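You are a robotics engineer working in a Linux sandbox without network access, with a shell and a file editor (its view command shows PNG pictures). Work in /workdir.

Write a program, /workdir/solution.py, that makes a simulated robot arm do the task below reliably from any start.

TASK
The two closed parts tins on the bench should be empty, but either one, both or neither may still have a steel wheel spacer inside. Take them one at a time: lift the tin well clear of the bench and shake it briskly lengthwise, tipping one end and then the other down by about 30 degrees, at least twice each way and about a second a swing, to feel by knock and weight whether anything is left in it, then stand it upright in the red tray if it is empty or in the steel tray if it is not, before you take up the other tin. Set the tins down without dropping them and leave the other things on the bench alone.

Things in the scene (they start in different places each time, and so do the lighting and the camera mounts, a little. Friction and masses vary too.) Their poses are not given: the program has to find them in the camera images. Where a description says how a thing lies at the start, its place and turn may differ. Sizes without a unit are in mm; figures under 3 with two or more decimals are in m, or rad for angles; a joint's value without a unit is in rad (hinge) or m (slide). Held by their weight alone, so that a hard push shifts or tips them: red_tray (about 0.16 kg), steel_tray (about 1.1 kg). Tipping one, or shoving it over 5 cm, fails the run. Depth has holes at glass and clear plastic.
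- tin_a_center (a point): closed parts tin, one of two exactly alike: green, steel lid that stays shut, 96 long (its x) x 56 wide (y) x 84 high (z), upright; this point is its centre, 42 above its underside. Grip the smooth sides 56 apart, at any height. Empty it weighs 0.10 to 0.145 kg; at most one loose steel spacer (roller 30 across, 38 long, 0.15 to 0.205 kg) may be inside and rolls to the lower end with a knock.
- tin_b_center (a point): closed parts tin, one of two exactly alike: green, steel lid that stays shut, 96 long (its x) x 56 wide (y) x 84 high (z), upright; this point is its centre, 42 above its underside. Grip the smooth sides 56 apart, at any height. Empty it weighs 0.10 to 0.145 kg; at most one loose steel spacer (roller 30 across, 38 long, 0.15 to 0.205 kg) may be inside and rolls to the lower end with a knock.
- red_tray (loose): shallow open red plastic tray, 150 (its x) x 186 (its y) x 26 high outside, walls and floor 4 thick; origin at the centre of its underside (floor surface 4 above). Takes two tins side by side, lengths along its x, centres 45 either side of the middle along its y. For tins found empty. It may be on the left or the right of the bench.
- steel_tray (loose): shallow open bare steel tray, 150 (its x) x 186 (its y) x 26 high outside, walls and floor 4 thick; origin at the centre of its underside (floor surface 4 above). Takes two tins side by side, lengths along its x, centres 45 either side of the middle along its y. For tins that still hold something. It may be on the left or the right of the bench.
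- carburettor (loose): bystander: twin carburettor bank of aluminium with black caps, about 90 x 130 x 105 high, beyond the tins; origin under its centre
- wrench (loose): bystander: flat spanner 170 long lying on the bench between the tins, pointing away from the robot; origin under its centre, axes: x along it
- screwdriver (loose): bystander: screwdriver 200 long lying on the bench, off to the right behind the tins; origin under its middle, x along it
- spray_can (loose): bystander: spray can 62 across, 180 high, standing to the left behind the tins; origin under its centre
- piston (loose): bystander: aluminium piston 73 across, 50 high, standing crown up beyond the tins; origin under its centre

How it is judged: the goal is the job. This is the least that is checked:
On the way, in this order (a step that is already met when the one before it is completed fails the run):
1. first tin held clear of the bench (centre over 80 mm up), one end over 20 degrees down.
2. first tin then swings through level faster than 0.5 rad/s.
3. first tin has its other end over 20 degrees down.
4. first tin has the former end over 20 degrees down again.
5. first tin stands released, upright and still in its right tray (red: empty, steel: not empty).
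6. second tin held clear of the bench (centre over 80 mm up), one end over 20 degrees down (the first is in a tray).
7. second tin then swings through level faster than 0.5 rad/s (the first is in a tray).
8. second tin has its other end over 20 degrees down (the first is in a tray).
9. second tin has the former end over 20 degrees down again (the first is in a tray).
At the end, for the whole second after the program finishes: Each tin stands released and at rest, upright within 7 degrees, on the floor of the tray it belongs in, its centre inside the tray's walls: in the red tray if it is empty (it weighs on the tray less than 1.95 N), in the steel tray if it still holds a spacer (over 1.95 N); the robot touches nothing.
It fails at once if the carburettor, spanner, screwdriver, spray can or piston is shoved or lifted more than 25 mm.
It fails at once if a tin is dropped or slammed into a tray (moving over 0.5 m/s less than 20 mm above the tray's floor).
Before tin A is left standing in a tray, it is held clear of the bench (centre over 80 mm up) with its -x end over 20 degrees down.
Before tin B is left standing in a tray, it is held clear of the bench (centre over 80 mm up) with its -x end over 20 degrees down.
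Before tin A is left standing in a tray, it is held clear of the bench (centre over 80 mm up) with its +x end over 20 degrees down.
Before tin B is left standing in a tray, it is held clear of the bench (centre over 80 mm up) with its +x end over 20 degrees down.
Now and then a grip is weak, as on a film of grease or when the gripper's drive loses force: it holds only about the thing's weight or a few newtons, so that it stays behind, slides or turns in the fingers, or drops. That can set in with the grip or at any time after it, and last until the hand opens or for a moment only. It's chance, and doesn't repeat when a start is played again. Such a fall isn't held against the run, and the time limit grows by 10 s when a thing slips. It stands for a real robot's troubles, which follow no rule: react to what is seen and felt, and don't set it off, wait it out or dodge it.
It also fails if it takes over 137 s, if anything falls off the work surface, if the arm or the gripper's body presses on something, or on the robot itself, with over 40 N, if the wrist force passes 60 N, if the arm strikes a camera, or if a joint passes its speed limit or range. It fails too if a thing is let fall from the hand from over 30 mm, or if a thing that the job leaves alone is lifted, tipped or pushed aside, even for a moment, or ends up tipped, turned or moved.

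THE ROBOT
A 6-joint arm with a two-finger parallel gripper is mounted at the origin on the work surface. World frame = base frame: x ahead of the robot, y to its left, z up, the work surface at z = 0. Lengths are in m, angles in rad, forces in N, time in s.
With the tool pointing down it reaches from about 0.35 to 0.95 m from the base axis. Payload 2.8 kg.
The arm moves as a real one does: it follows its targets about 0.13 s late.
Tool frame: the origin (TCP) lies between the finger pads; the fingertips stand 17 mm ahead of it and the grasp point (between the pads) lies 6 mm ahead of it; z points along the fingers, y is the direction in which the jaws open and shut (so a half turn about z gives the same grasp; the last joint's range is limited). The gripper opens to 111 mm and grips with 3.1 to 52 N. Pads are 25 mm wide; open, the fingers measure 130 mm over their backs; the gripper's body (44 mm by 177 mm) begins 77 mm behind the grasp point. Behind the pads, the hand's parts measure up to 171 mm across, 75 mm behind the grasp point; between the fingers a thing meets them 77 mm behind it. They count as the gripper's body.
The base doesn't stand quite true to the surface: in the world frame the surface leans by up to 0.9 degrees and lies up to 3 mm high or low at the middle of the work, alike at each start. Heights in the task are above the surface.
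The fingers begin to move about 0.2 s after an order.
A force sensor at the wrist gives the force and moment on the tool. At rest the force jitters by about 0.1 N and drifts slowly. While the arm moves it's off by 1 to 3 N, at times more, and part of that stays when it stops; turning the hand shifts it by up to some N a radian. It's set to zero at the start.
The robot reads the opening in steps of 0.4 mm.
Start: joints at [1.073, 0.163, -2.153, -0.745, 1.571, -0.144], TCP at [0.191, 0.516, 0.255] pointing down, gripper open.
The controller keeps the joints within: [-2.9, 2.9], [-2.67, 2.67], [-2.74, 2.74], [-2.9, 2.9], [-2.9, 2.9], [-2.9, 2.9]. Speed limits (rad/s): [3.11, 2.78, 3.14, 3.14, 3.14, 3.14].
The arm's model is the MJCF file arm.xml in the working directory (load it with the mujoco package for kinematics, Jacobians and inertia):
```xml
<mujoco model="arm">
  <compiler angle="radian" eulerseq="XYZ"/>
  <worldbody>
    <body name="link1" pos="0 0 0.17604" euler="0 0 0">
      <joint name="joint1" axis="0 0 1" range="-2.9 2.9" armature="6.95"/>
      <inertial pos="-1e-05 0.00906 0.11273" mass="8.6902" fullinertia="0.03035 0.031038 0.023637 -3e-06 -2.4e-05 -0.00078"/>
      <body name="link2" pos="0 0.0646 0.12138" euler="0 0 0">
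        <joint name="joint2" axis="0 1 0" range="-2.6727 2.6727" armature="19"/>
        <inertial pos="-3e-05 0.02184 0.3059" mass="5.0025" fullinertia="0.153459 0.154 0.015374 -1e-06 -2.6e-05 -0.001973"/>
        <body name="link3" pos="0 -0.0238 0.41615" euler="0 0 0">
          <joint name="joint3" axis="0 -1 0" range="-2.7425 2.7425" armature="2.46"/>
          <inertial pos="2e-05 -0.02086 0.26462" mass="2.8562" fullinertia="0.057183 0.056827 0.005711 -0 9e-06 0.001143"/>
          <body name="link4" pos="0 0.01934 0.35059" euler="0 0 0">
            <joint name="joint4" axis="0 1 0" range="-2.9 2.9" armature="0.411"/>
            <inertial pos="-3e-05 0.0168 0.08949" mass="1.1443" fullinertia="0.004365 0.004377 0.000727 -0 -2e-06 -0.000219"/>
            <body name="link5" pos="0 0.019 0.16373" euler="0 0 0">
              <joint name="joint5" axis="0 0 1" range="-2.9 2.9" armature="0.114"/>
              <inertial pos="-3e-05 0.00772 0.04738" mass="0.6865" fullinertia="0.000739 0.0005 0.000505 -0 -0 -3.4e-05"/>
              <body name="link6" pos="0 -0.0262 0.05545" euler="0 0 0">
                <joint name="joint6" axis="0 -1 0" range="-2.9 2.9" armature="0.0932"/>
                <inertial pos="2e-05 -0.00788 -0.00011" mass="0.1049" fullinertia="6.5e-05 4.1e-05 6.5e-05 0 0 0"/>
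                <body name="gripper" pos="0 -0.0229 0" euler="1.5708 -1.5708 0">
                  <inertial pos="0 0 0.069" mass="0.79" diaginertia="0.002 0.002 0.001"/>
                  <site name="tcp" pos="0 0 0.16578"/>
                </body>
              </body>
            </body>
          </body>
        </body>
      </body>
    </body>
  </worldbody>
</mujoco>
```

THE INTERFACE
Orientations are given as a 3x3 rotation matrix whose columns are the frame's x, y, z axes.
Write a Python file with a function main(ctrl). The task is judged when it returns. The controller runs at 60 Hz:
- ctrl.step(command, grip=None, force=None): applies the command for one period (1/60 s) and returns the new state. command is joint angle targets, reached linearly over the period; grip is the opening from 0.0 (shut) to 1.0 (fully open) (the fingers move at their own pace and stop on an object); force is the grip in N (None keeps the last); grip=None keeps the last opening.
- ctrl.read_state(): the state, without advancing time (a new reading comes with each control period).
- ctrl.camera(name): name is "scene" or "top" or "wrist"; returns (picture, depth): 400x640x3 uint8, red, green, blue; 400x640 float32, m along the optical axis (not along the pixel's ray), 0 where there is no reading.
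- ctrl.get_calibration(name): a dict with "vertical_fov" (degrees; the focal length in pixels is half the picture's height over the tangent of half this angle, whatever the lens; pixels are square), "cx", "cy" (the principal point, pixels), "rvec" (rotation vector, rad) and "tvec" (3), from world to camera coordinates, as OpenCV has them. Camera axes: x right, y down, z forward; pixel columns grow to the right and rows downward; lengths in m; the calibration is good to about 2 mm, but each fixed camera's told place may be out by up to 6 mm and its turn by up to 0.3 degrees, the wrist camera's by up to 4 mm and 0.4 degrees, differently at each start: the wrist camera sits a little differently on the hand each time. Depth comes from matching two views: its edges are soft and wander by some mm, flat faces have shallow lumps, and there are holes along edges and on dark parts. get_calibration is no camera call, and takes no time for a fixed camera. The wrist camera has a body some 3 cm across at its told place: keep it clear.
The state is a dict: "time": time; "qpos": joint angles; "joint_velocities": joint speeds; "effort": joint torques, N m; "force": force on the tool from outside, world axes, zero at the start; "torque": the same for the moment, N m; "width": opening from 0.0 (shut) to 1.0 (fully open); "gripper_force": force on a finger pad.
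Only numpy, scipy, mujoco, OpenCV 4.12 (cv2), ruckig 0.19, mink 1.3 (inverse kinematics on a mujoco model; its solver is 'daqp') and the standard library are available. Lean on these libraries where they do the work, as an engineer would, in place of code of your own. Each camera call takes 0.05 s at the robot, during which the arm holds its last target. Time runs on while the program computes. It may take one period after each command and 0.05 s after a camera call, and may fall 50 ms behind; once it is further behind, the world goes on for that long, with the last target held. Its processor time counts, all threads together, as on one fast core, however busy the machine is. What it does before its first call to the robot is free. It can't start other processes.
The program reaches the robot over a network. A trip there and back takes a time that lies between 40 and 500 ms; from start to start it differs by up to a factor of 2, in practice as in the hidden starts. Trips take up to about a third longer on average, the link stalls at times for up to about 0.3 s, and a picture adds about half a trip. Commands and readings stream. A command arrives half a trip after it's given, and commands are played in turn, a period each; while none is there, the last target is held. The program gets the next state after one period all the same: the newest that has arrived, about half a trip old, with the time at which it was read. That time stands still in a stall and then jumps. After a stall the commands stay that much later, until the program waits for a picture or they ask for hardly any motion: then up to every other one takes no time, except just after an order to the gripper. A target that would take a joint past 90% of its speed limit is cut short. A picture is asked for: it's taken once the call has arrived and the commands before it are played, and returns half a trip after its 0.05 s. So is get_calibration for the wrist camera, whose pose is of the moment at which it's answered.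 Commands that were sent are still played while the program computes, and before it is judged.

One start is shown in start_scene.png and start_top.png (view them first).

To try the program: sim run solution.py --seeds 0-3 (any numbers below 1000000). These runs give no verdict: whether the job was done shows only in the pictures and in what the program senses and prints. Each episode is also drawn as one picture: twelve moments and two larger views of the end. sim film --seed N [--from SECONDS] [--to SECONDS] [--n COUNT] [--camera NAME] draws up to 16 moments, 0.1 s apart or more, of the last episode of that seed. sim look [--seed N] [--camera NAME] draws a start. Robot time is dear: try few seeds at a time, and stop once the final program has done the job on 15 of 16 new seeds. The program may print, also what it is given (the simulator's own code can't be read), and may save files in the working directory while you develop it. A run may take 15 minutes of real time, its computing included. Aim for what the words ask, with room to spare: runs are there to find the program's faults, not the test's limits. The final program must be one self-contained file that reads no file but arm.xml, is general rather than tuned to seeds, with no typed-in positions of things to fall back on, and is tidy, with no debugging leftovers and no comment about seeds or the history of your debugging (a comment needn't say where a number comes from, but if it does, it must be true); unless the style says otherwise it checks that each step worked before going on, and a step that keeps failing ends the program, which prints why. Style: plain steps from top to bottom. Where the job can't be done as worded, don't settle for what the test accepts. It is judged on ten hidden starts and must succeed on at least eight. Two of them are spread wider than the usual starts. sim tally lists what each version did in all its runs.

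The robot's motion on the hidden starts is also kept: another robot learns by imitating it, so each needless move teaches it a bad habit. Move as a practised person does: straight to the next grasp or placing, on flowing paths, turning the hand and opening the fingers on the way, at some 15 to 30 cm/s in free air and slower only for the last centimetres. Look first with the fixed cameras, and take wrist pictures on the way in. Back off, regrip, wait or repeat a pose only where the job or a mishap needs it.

View /workdir/start_scene.png

View /workdir/start_top.png

```bash
cd /workdir; ls -la; sim --help; sim run --help; sim film --help; sim look --help; nproc; python -V
```

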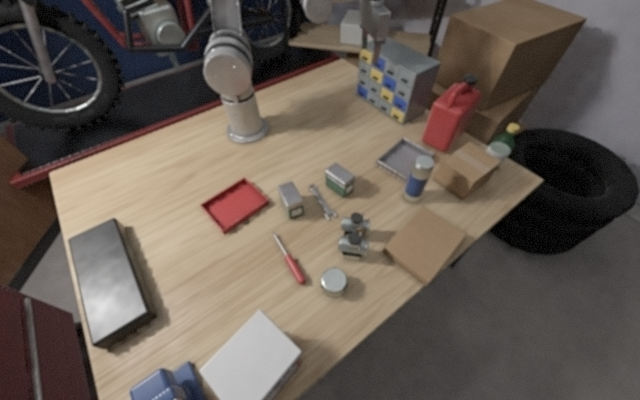

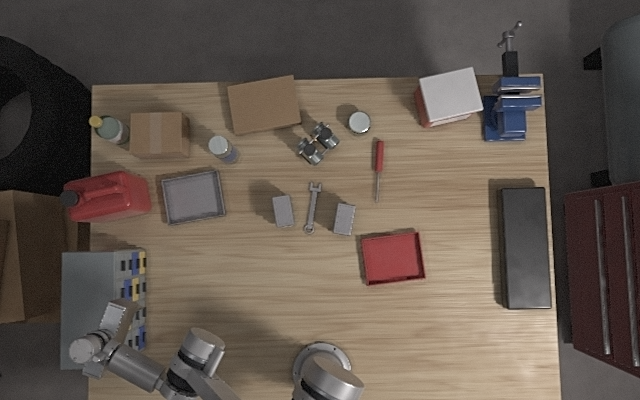

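```text
total 712
drwxr-xr-x  3 agent agent   4096 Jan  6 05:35 .
drwxr-xr-x 23 root  root    4096 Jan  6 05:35 ..
-rw-r--r--  1 agent agent   2086 Jan  1  1970 arm.xml
drwxr-xr-x  2 agent agent   4096 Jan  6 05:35 pics
-rw-r--r--  1 agent agent 354919 Jan  1  1970 start_scene.png
-rw-r--r--  1 agent agent 355519 Jan  1  1970 start_top.png
usage: sim [-h] {run,look,film,tally} ...

positional arguments:
  {run,look,film,tally}

options:
  -h, --help            show this help message and exit
usage: sim run [-h] [--seeds SEEDS] [--film] program

positional arguments:
  program

options:
  -h, --help     show this help message and exit
  --seeds SEEDS
  --film
usage: sim film [-h] [--seed SEED] [--from START] [--to STOP] [--n N]
                [--camera CAMERA]

options:
  -h, --help       show this help message and exit
  --seed SEED
  --from START
  --to STOP
  --n N
  --camera CAMERA
usage: sim look [-h] [--seed SEED] [--camera CAMERA]

options:
  -h, --help       show this help message and exit
  --seed SEED
  --camera CAMERA
4
Python 3.13.15
```

```bash
cd /workdir; mkdir -p dev; cat > dev/grab.py <<'E'
import numpy as np, pickle, time, os
def main(ctrl):
    s=ctrl.read_state(); print(s)
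    d={}
    for n in ('top','scene','wrist'):
        d[n]=(ctrl.camera(n),ctrl.get_calibration(n)); print(n,d[n][1],ctrl.read_state()['time'])
    d['s']=s
    k=len([f for f in os.listdir('dev') if f.endswith('.pkl')])
    pickle.dump(d,open('dev/g_%d.pkl'%int(time.time()*1000%1e9),'wb'))
E
sim run dev/grab.py --seeds 0-1; for s in 1 2 3 4 5 6; do sim look --seed $s --camera top; done; ls pics dev
```

```text
seed 0: ran (3.56 s)
  peaks (forces smoothed over 0.04 s; joint_speed as a share of its limit): {'wrist_N': 0.02, 'joint_speed': 0.0}
  printed:
    {'time': 0.0, 'qpos': array([ 1.07256972,  0.1630651 , -2.1537868 , -0.7444829 ,  1.57079428,
           -0.14446025]), 'joint_velocities': array([ 0.00133882, -0.00090375, -0.00250862, -0.00097893, -0.00260246,
           -0.00024909]), 'effort': array([ 2.81621751e-01, -2.26017717e+01,  2.23907338e+01, -4.38324389e+00,
            1.26815844e-02,  4.92369920e-03]), 'force': array([0., 0., 0.]), 'torque': array([-6.46389343e-05, -9.09490456e-04,  5.50160235e-04]), 'gripper_force': 0.0, 'width': 1.0010093727469358}
    top {'vertical_fov': 44.06747608246337, 'cx': 312.11168917621785, 'cy': 198.28700647882056, 'rvec': array([ 2.17367211, -2.18851586,  0.11473097]), 'tvec': array([-0.00420246,  0.57132108,  1.54584626])} 0.4333
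    scene {'vertical_fov': 70.91058521252077, 'cx': 323.1518810270846, 'cy': 201.89926376560845, 'rvec': array([ 2.29325105,  1.12451329, -0.36743919]), 'tvec': array([-0.34473472, -0.32178457,  1.25353641])} 1.0333
    wrist {'vertical_fov': 51.78108767634323, 'cx': 316.8007380521664, 'cy': 200.7780787657685, 'rvec': array([-2.85901964,  0.50958796,  0.06252278]), 'tvec': array([-0.0052501 ,  0.50210962,  0.53619372])} 2.075
seed 1: ran (3.15 s)
  peaks (forces smoothed over 0.04 s; joint_speed as a share of its limit): {'wrist_N': 0.02, 'joint_speed': 0.0}
  printed:
    {'time': 0.0, 'qpos': array([ 1.07259777,  0.1630908 , -2.15382591, -0.74451082,  1.57080221,
           -0.14438607]), 'joint_velocities': array([-6.19835978e-04,  4.76964555e-04, -2.09087680e-03,  8.19973624e-05,
            2.84786952e-03,  2.22228628e-03]), 'effort': array([ 2.84267953e-01, -2.26177732e+01,  2.23967733e+01, -4.38143170e+00,
            2.61660417e-02,  1.14061708e-02]), 'force': array([0., 0., 0.]), 'torque': array([0.01054151, 0.00702727, 0.00397216]), 'gripper_force': 0.0, 'width': 1.0010093727469358}
    top {'vertical_fov': 44.06747608246337, 'cx': 312.11168917621785, 'cy': 198.28700647882056, 'rvec': array([ 2.15455508, -2.19814535,  0.11777168]), 'tvec': array([0.01724711, 0.56389765, 1.56564251])} 0.35
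    scene {'vertical_fov': 70.91058521252077, 'cx': 323.1518810270846, 'cy': 201.89926376560845, 'rvec': array([ 2.27376189,  1.07007111, -0.36823306]), 'tvec': array([-0.36417546, -0.30139892,  1.23908143])} 0.85
    wrist {'vertical_fov': 51.78108767634323, 'cx': 316.8007380521664, 'cy': 200.7780787657685, 'rvec': array([-2.85901945,  0.5095884 ,  0.06252272]), 'tvec': array([-0.00525223,  0.50210974,  0.53619213])} 1.6667
2 run
picture: /workdir/pics/look_1.png
picture: /workdir/pics/look_2.png
picture: /workdir/pics/look_3.png
picture: /workdir/pics/look_4.png
picture: /workdir/pics/look_5.png
picture: /workdir/pics/look_6.png
dev:
g_213759844.pkl
g_213759853.pkl
grab.py

pics:
look_1.png
look_2.png
look_3.png
look_4.png
look_5.png
look_6.png
```

```bash
cd /workdir; python -c "
import cv2,numpy as np,pickle,glob
ims=[cv2.imread(f'pics/look_{i}.png') for i in range(1,7)];print(ims[0].shape)
cv2.imwrite('dev/m.png',np.vstack([np.hstack(ims[i:i+2]) for i in (0,2,4)]))
d=pickle.load(open(sorted(glob.glob('dev/g_*.pkl'))[0],'rb'))
from scipy.spatial.transform import Rotation as R
rows=[]
for n in ('top','scene','wrist'):
    (im,dep),c=d[n]
    f=200/np.tan(np.radians(c['vertical_fov'])/2)
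    v,u=np.mgrid[:400,:640]
    P=np.dstack([(u-c['cx'])/f*dep,(v-c['cy'])/f*dep,dep])
    Rm=R.from_rotvec(c['rvec']).as_matrix(); W=(P-c['tvec'])@Rm
    print(n,-Rm.T@c['tvec'],Rm.T)
    z=cv2.applyColorMap(np.clip((W[...,2]+.02)/.13*255,0,255).astype('u1'),cv2.COLORMAP_TURBO); z[dep==0]=0
    rows.append(np.hstack([im[...,::-1],z]))
cv2.imwrite('dev/d.png',np.vstack(rows))
"
```

View /workdir/dev/m.png

View /workdir/dev/d.png

```text
(400, 640, 3)
top [0.42787522 0.01394936 1.59147551] [[-0.00741802 -0.99580286  0.09122302]
 [-0.99988271  0.00616406 -0.01402014]
 [ 0.01339899 -0.09131633 -0.99573179]]
scene [ 1.00033582 -0.33613884  0.82466951] [[ 0.61186183  0.63940174 -0.46560769]
 [ 0.79096268 -0.49593393  0.35836793]
 [-0.00176957 -0.58754996 -0.80918595]]
wrist [0.21784246 0.57563855 0.40103649] [[ 9.38392347e-01 -3.35470526e-01 -8.29417166e-02]
 [-3.45571152e-01 -9.11390041e-01 -2.23492220e-01]
 [-6.17201986e-04  2.38385653e-01 -9.71170376e-01]]
```

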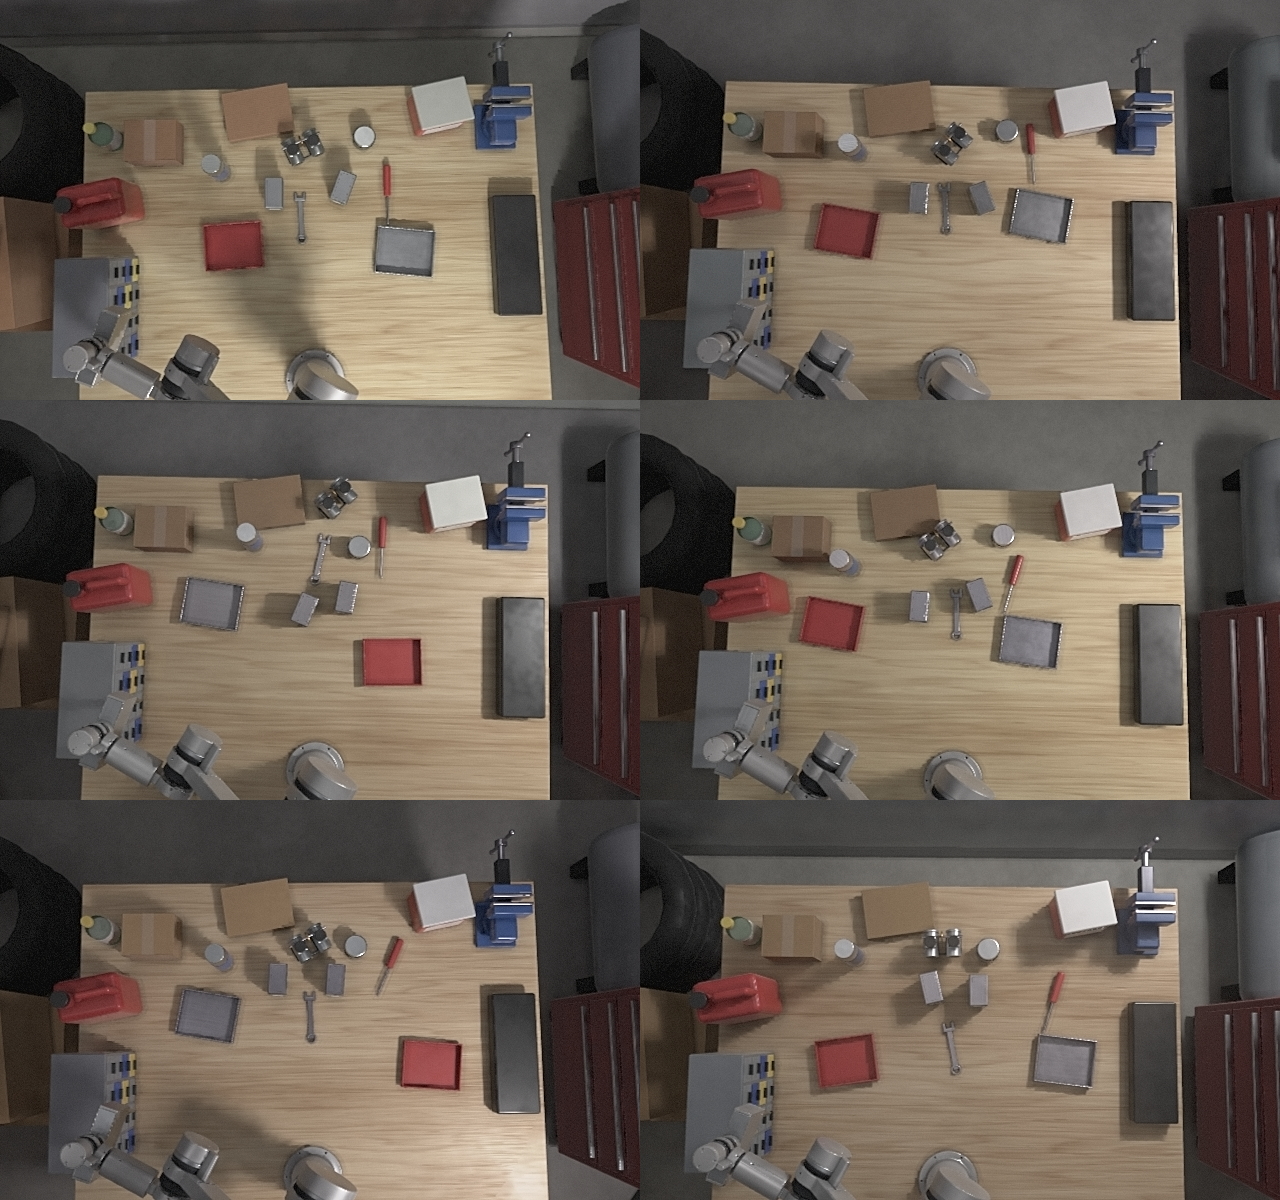

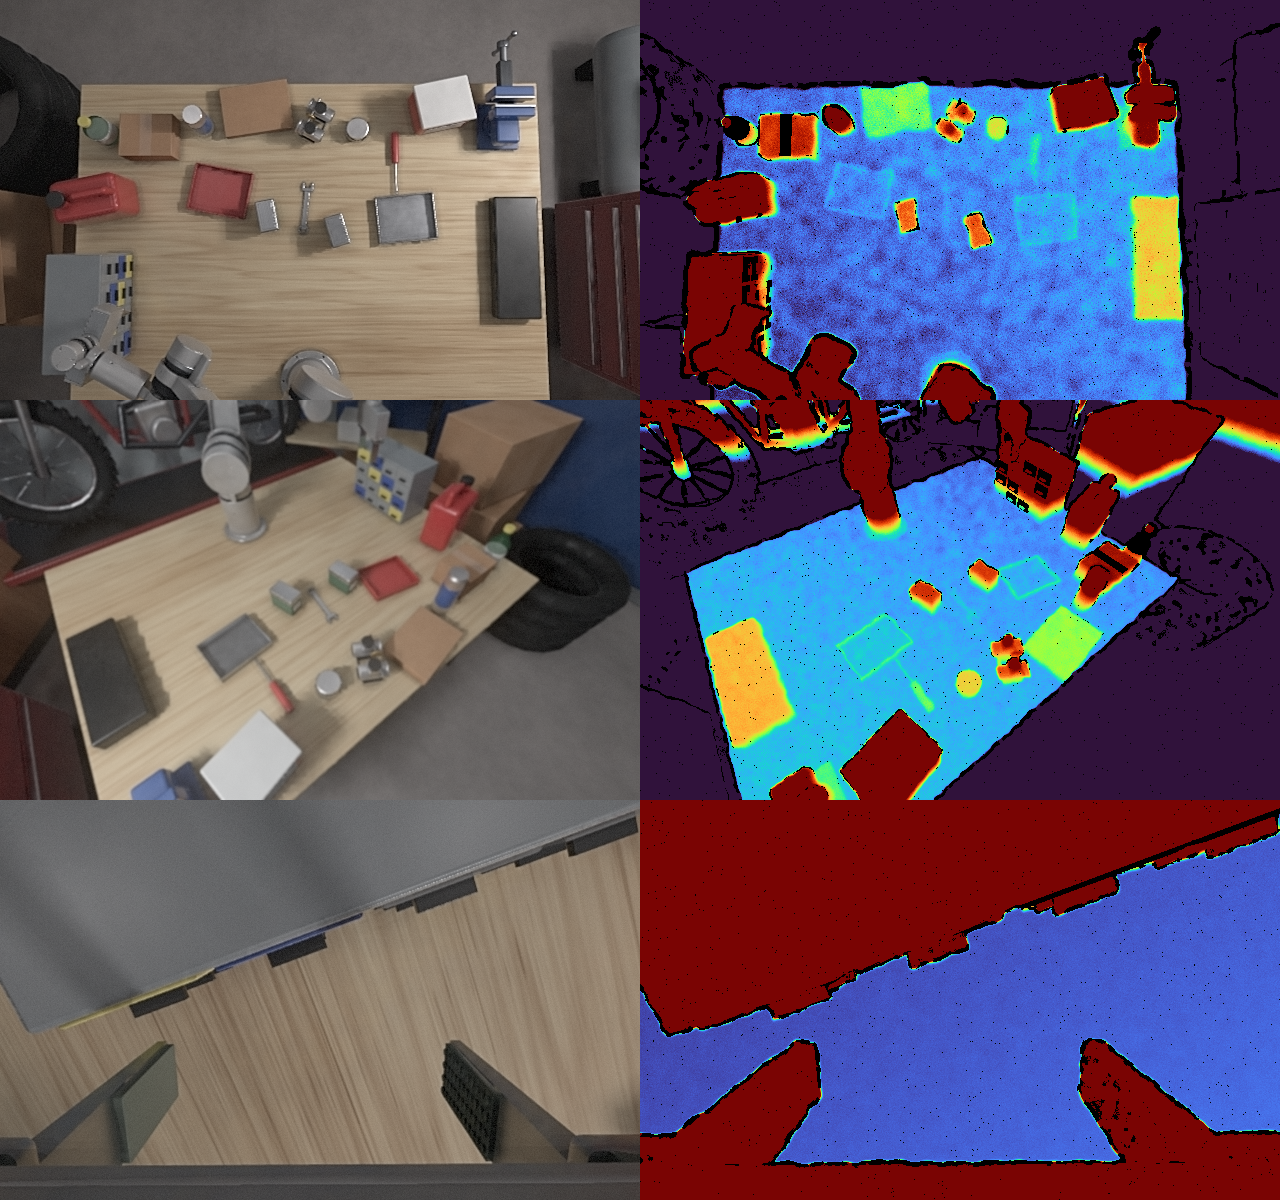

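```bash
cd /workdir; cat > solution.py <<'E'
"""Shake two closed tins, one at a time, and sort them into trays by what is felt inside."""
from dataclasses import dataclass

import cv2
import mink
import mujoco
import numpy as np
import ruckig
from scipy.spatial.transform import Rotation

cv2.setNumThreads(1)

DT = 1 / 60
UP = np.array([0.0, 0.0, 1.0])
TIN = np.array([0.096, 0.056, 0.084])
TRAY = np.array([0.150, 0.186, 0.026])
TRAY_FLOOR = 0.004
SLOT = 0.046
FULL_OPENING = 0.111
GRASP_AHEAD = 0.006
GRIP_DEPTH = 0.032
GRIP_FORCE = 45.0

MAP_ORIGIN = np.array([0.15, -0.65])
MAP_CELL = 0.003
MAP_SHAPE = (280, 434)


class Failure(Exception):
    pass


@dataclass
class Pose:
    p: np.ndarray
    r: Rotation

    def __mul__(self, other):
        return Pose(self.p + self.r.apply(other.p), self.r * other.r)

    def inv(self):
        return Pose(-self.r.inv().apply(self.p), self.r.inv())

    def apply(self, points):
        return points @ self.r.as_matrix().T + self.p

    def moved(self, shift):
        return Pose(self.p + shift, self.r)

    def axis(self, i):
        return self.r.as_matrix()[:, i]


def about(axis, angle):
    return Rotation.from_euler(axis, angle)


def camera_pose(calibration):
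    return Pose(np.array(calibration["tvec"], float), Rotation.from_rotvec(calibration["rvec"])).inv()


class View:
    def __init__(self, picture, depth, calibration, pose):
        self.picture, self.pose = picture, pose
        self.focal = depth.shape[0] / 2 / np.tan(np.radians(calibration["vertical_fov"]) / 2)
        self.centre = np.array([calibration["cx"], calibration["cy"]])
        v, u = np.nonzero(depth > 0)
        z = depth[v, u]
        self.points = pose.apply(np.c_[(np.c_[u, v] - self.centre) / self.focal * z[:, None], z])
        self.colours = picture[v, u]

    def colour_at(self, grid):
        local = self.pose.inv().apply(grid)
        pixel = local[..., :2] / local[..., 2:] * self.focal + self.centre
        return cv2.remap(self.picture, pixel.astype(np.float32), None, cv2.INTER_LINEAR)


def fit_plane(points, bands):
    a = np.c_[points[:, :2], np.ones(len(points))]
    plane = np.array([0, 0, np.median(points[:, 2])])
    for band in bands:
        near = np.abs(a @ plane - points[:, 2]) < band
        plane = np.linalg.lstsq(a[near], points[near, 2], rcond=None)[0]
    return plane


def plane_z(plane, p):
    return p[..., :2] @ plane[:2] + plane[2]


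class BenchMap:
    def __init__(self, view):
        cells = np.round((view.points[:, :2] - MAP_ORIGIN) / MAP_CELL).astype(int)
        inside = ((cells >= 0) & (cells < MAP_SHAPE)).all(1)
        cells, points = cells[inside], view.points[inside]
        self.plane = fit_plane(points[::7], (0.025, 0.012, 0.007))
        height = np.full(MAP_SHAPE, -1, np.float32)
        np.maximum.at(height, tuple(cells.T), points[:, 2] - plane_z(self.plane, points))
        self.height = np.where(height > -1, height, cv2.dilate(height, np.ones((3, 3))))
        self.xy = MAP_ORIGIN + MAP_CELL * np.indices(MAP_SHAPE).transpose(1, 2, 0)
        grid = np.dstack([self.xy, plane_z(self.plane, self.xy) + TRAY[2] / 2])
        self.colour = view.colour_at(grid)

    def blobs(self, mask, smallest):
        kernel = cv2.getStructuringElement(cv2.MORPH_ELLIPSE, (smallest, smallest))
        mask = cv2.morphologyEx(mask.astype(np.uint8), cv2.MORPH_OPEN, kernel)
        count, labels = cv2.connectedComponents(mask)
        return [labels == i for i in range(1, count)]
E
cat > dev/t1.py <<'E'
import sys; sys.path.insert(0,'.')
from solution import *
import pickle,glob
rows=[]
for f in sorted(glob.glob('dev/g_*.pkl')):
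    d=pickle.load(open(f,'rb'))
    for n in ('top','scene'):
        (im,dep),c=d[n]; m=BenchMap(View(im,dep,c,camera_pose(c))); print(n,m.plane,plane_z(m.plane,np.array([.55,0])))
        z=cv2.applyColorMap(np.clip((m.height+.01)/.25*255,0,255).astype('u1'),cv2.COLORMAP_TURBO)
        c=m.colour.astype('f4')+4; w=np.log(c[...,0]/c[...,2]); g=np.log(c[...,0]/c[...,1])
        rows.append(np.hstack([m.colour[...,::-1],z,cv2.applyColorMap(np.clip((w+.3)/1.2*255,0,255).astype('u1'),cv2.COLORMAP_TURBO),cv2.applyColorMap(np.clip((g+.3)/1.2*255,0,255).astype('u1'),cv2.COLORMAP_TURBO)])[::-1])
cv2.imwrite('dev/m.png',np.vstack(rows))
M=mujoco.MjModel.from_xml_path('arm.xml'); cfg=mink.Configuration(M); cfg.update(d['s']['qpos'])
T=cfg.get_transform_frame_to_world('tcp','site'); P=Pose(T.translation(),Rotation.from_matrix(T.rotation().as_matrix())); print(P.p,P.r.as_matrix())
he=P.inv()*camera_pose(d['wrist'][1]); print(he.p,he.r.as_matrix())
(im,dep),c=d['wrist']; v=View(im,dep,c,he); q=v.points[(v.points[:,2]<0.03)&(np.abs(v.points[:,0])<.02)]
for z in np.arange(-.08,.025,.005):
    k=q[(q[:,2]>z)&(q[:,2]<z+.005)]
    if len(k): print(round(z,3),[np.percentile(k[s*k[:,1]>0,1],[2,98]).round(3) for s in (1,-1) if (s*k[:,1]>0).any()],np.percentile(k[:,0],[2,98]).round(3))
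t=mink.FrameTask('tcp','site',1,1)
for r in (.36,.4,.45,.55,.7):
  for a in (-.8,-.55,0,.55,.8):
    R=about('y',a)*about('x',np.pi)*about('z',np.pi if P.axis(0)[1]<0 else 0)
    t.set_target(mink.SE3.from_rotation_and_translation(mink.SO3.from_matrix(R.as_matrix()),np.array([r,0,.15])))
    for i in range(50): cfg.integrate_inplace(mink.solve_ik(cfg,[t],1,'daqp',1e-2),1)
    print(r,a,cfg.q.round(2),cfg.data.xpos[4].round(2))
E
python dev/t1.py
```

View /workdir/dev/m.png

```text
top [ 0.01006667 -0.01131169 -0.00440477] 0.0011318948248955083
scene [ 0.00455894 -0.00828231  0.00637032] 0.008877739895708937
top [ 0.00819834 -0.00858225 -0.00803713] -0.0035280406273007266
scene [ 0.0081771  -0.01030171 -0.00622189] -0.001724488391002926
[0.19035434 0.515561   0.25483652] [[ 3.46479487e-01  9.38057226e-01 -7.77730713e-04]
 [ 9.38056198e-01 -3.46480276e-01 -1.40982750e-03]
 [-1.59196723e-03 -2.41078806e-04 -9.99998704e-01]]
[ 0.06564722  0.00493678 -0.14630422] [[ 9.69212573e-04 -9.71548210e-01 -2.36839897e-01]
 [ 9.99999460e-01  1.03032998e-03 -1.34281412e-04]
 [ 3.74484112e-04 -2.36839639e-01  9.71548684e-01]]
-0.08 [array([0.002, 0.066]), array([-0.055, -0.002])] [0.016 0.02 ]
-0.075 [array([0.008, 0.07 ]), array([-0.061, -0.001])] [0.013 0.018]
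-0.07 [array([0.02 , 0.073]), array([-0.062, -0.015])] [0.01  0.018]
-0.065 [array([0.009, 0.076]), array([-0.065, -0.006])] [0.006 0.016]
-0.06 [array([0.036, 0.07 ]), array([-0.067, -0.029])] [0.004 0.012]
-0.055 [array([0.047, 0.075]), array([-0.068, -0.049])] [0.    0.011]
-0.05 [array([0.052, 0.082]), array([-0.069, -0.055])] [-0.003  0.011]
-0.045 [array([0.052, 0.066]), array([-0.069, -0.055])] [-0.006  0.011]
-0.04 [array([0.054, 0.071]), array([-0.071, -0.059])] [-0.009  0.011]
-0.035 [array([0.053, 0.062]), array([-0.065, -0.057])] [-0.011  0.011]
-0.03 [array([0.053, 0.063]), array([-0.067, -0.056])] [-0.012  0.011]
-0.025 [array([0.052, 0.073]), array([-0.07 , -0.056])] [-0.013  0.011]
-0.02 [array([0.052, 0.068]), array([-0.067, -0.056])] [-0.013  0.011]
-0.015 [array([0.052, 0.108]), array([-0.071, -0.057])] [-0.015  0.011]
-0.01 [array([0.053, 0.069]), array([-0.071, -0.057])] [-0.014  0.011]
-0.005 [array([0.053, 0.07 ]), array([-0.068, -0.057])] [-0.014  0.01 ]
0.0 [array([0.053, 0.071]), array([-0.067, -0.057])] [-0.014  0.01 ]
0.005 [array([0.053, 0.066]), array([-0.066, -0.057])] [-0.016  0.011]
0.01 [array([0.054, 0.071]), array([-0.07 , -0.057])] [-0.015  0.011]
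0.015 [array([0.054, 0.082]), array([-0.084, -0.058])] [-0.019  0.009]
0.02 [array([0.056, 0.08 ]), array([-0.125, -0.061])] [-0.012  0.02 ]
0.36 -0.8 [-0.28  1.   -2.73 -2.9   1.77 -0.21] [0.17 0.02 0.23]
0.36 -0.55 [-0.23  1.2  -2.74 -2.9   1.69 -0.2 ] [0.15 0.03 0.2 ]
0.36 0 [-0.21  0.13 -2.74 -1.29  1.57 -0.21] [0.16 0.03 0.37]
0.36 0.55 [-0.17  0.11 -2.31 -0.31  1.48 -0.14] [0.28 0.01 0.45]
0.36 0.8 [-0.15  0.25 -2.09  0.02  1.46 -0.11] [0.36 0.   0.46]
0.4 -0.8 [-0.25  1.07 -2.65 -2.9   1.75 -0.18] [0.18 0.01 0.2 ]
0.4 -0.55 [-0.23  1.19 -2.74 -2.9   1.69 -0.2 ] [0.15 0.03 0.21]
0.4 0 [-0.2   0.21 -2.68 -1.32  1.57 -0.2 ] [0.18 0.02 0.36]
0.4 0.55 [-0.16  0.2  -2.2  -0.29  1.49 -0.13] [0.32 0.01 0.45]
0.4 0.8 [-0.14  0.33 -1.98  0.06  1.47 -0.1 ] [0.4  0.   0.46]
0.45 -0.8 [-0.23  1.13 -2.57 -2.9   1.74 -0.17] [0.2  0.01 0.18]
0.45 -0.55 [-0.23  1.1  -2.74 -2.81  1.69 -0.2 ] [0.15 0.03 0.22]
0.45 0 [-0.18  0.28 -2.55 -1.25  1.57 -0.18] [0.23 0.02 0.36]
0.45 0.55 [-0.14  0.3  -2.06 -0.24  1.5  -0.12] [0.37 0.01 0.45]
0.45 0.8 [-0.13  0.43 -1.82  0.12  1.48 -0.09] [0.45 0.   0.46]
0.55 -0.8 [-0.2   1.17 -2.41 -2.8   1.71 -0.14] [0.24 0.01 0.14]
0.55 -0.55 [-0.18  0.88 -2.49 -2.34  1.67 -0.16] [0.25 0.02 0.22]
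0.55 0 [-0.14  0.42 -2.26 -1.11  1.57 -0.14] [0.33 0.01 0.36]
0.55 0.55 [-0.12  0.49 -1.75 -0.12  1.51 -0.1 ] [0.47 0.   0.45]
0.55 0.8 [-0.11  0.63 -1.48  0.26  1.49 -0.08] [ 0.55 -0.    0.46]
0.7 -0.8 [-0.15  1.08 -2.01 -2.31  1.67 -0.1 ] [0.39 0.   0.14]
0.7 -0.55 [-0.14  0.88 -2.05 -1.9   1.64 -0.12] [0.4  0.01 0.22]
0.7 0 [-0.11  0.64 -1.79 -0.86  1.57 -0.11] [0.48 0.01 0.36]
0.7 0.55 [-0.1   0.8  -1.18  0.14  1.52 -0.08] [ 0.62 -0.    0.45]
0.7 0.8 [-0.09  1.01 -0.74  0.62  1.5  -0.06] [ 0.7  -0.    0.46]
```

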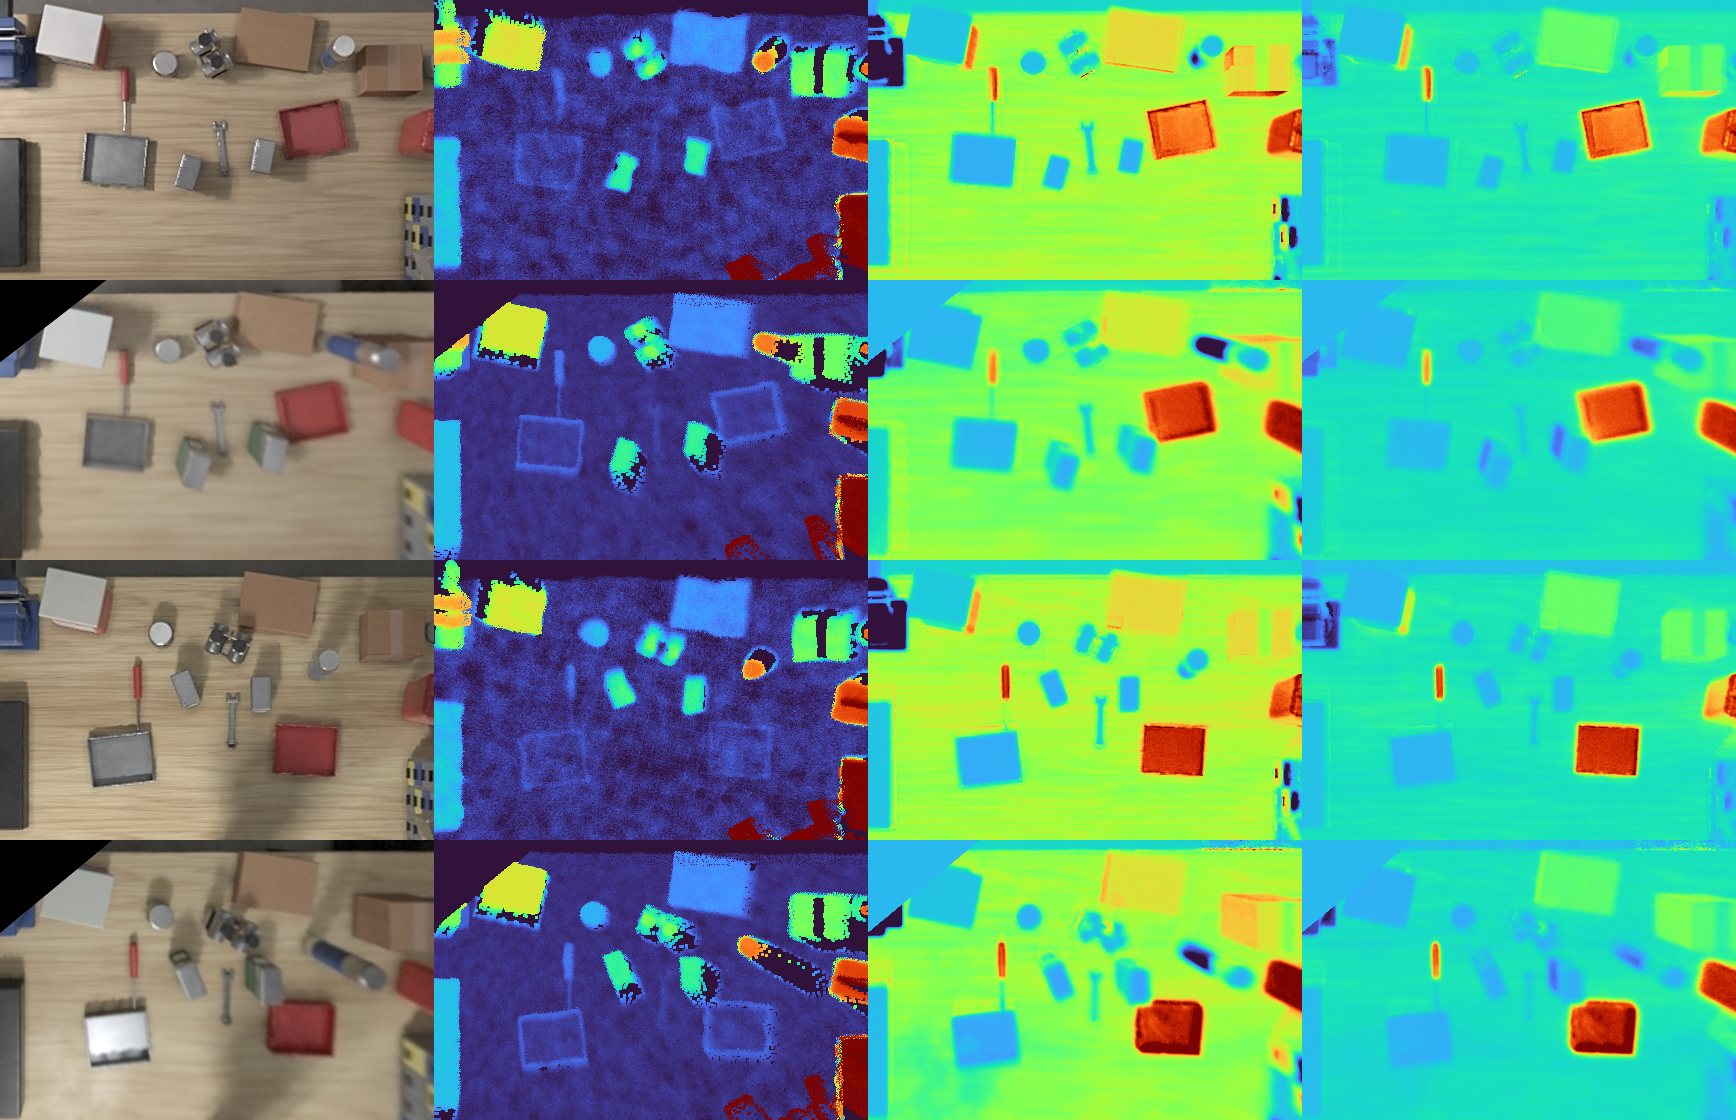

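```bash
cd /workdir; cat > dev/t2.py <<'E'
import sys; sys.path.insert(0,'.')
from solution import *
M=mujoco.MjModel.from_xml_path('arm.xml'); cfg=mink.Configuration(M)
t=mink.FrameTask('tcp','site',1,1)
for r in (.5,.55,.62,.72):
 for piv in ((0,.06),(0,.12),(0,.19),(-.06,.12),(-.1,.12)):
  cfg.update(np.array([-0.14,0.42,-2.26,-1.11,1.57,-0.14])); Q=[];PP=[]
  c=np.array([r+piv[0],0,.17+piv[1]])
  for k,a in enumerate(np.r_[np.linspace(0,.55,30),.55*np.cos(np.linspace(0,np.pi,61))]):
    R=about('y',a)*about('x',np.pi); p=c+about('y',a).apply([-piv[0],0,-piv[1]])
    t.set_target(mink.SE3.from_rotation_and_translation(mink.SO3.from_matrix(R.as_matrix()),p))
    for i in range(5): cfg.integrate_inplace(mink.solve_ik(cfg,[t],1,'daqp',1e-4),1)
    Q.append(cfg.q.copy());PP.append(p)
  Q=np.array(Q[30:]);PP=np.array(PP[30:]); print(r,piv,(np.abs(np.diff(Q,axis=0)).max(0)*60).round(2)[1:4],Q.min(0).round(2)[2:4],PP.min(0).round(3),PP.max(0).round(3))
E
python dev/t2.py
```

```text
0.5 (0, 0.06) [1.47 1.19 3.67] [-2.56 -2.31] [0.469 0.    0.17 ] [0.531 0.    0.179]
0.5 (0, 0.12) [1.31 0.96 3.44] [-2.49 -2.18] [0.437 0.    0.17 ] [0.563 0.    0.188]
0.5 (0, 0.19) [1.25 0.72 3.25] [-2.42 -2.04] [0.401 0.    0.17 ] [0.599 0.    0.198]
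0.5 (-0.06, 0.12) [0.92 0.78 3.02] [-2.51 -2.09] [0.428 0.    0.156] [0.554 0.    0.219]
0.5 (-0.1, 0.12) [0.67 0.68 2.74] [-2.52 -2.01] [0.423 0.    0.135] [0.548 0.    0.24 ]
0.55 (0, 0.06) [1.16 1.21 3.41] [-2.42 -2.15] [0.519 0.    0.17 ] [0.581 0.    0.179]
0.55 (0, 0.12) [1.07 0.96 3.22] [-2.34 -2.03] [0.487 0.    0.17 ] [0.613 0.    0.188]
0.55 (0, 0.19) [1.06 0.71 3.05] [-2.28 -1.91] [0.451 0.    0.17 ] [0.649 0.    0.198]
0.55 (-0.06, 0.12) [0.74 0.78 2.87] [-2.36 -1.96] [0.478 0.    0.156] [0.604 0.    0.219]
0.55 (-0.1, 0.12) [0.53 0.68 2.63] [-2.38 -1.9 ] [0.473 0.    0.135] [0.598 0.    0.24 ]
0.62 (0, 0.06) [0.88 1.26 3.19] [-2.21 -1.96] [0.589 0.    0.17 ] [0.651 0.    0.179]
0.62 (0, 0.12) [0.85 0.98 3.02] [-2.13 -1.86] [0.557 0.    0.17 ] [0.683 0.    0.188]
0.62 (0, 0.19) [0.88 0.71 2.85] [-2.06 -1.76] [0.521 0.    0.17 ] [0.719 0.    0.198]
0.62 (-0.06, 0.12) [0.58 0.81 2.73] [-2.15 -1.8 ] [0.548 0.    0.156] [0.674 0.    0.219]
0.62 (-0.1, 0.12) [0.4  0.71 2.54] [-2.17 -1.76] [0.543 0.    0.135] [0.668 0.    0.24 ]
0.72 (0, 0.06) [0.63 1.42 3.05] [-1.9  -1.72] [0.689 0.    0.17 ] [0.751 0.    0.179]
0.72 (0, 0.12) [0.64 1.09 2.87] [-1.81 -1.64] [0.657 0.    0.17 ] [0.783 0.    0.188]
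0.72 (0, 0.19) [0.71 0.75 2.68] [-1.74 -1.54] [0.621 0.    0.17 ] [0.819 0.    0.198]
0.72 (-0.06, 0.12) [0.42 0.9  2.63] [-1.83 -1.59] [0.648 0.    0.156] [0.774 0.    0.219]
0.72 (-0.1, 0.12) [0.28 0.78 2.47] [-1.85 -1.56] [0.643 0.    0.135] [0.768 0.    0.24 ]
```

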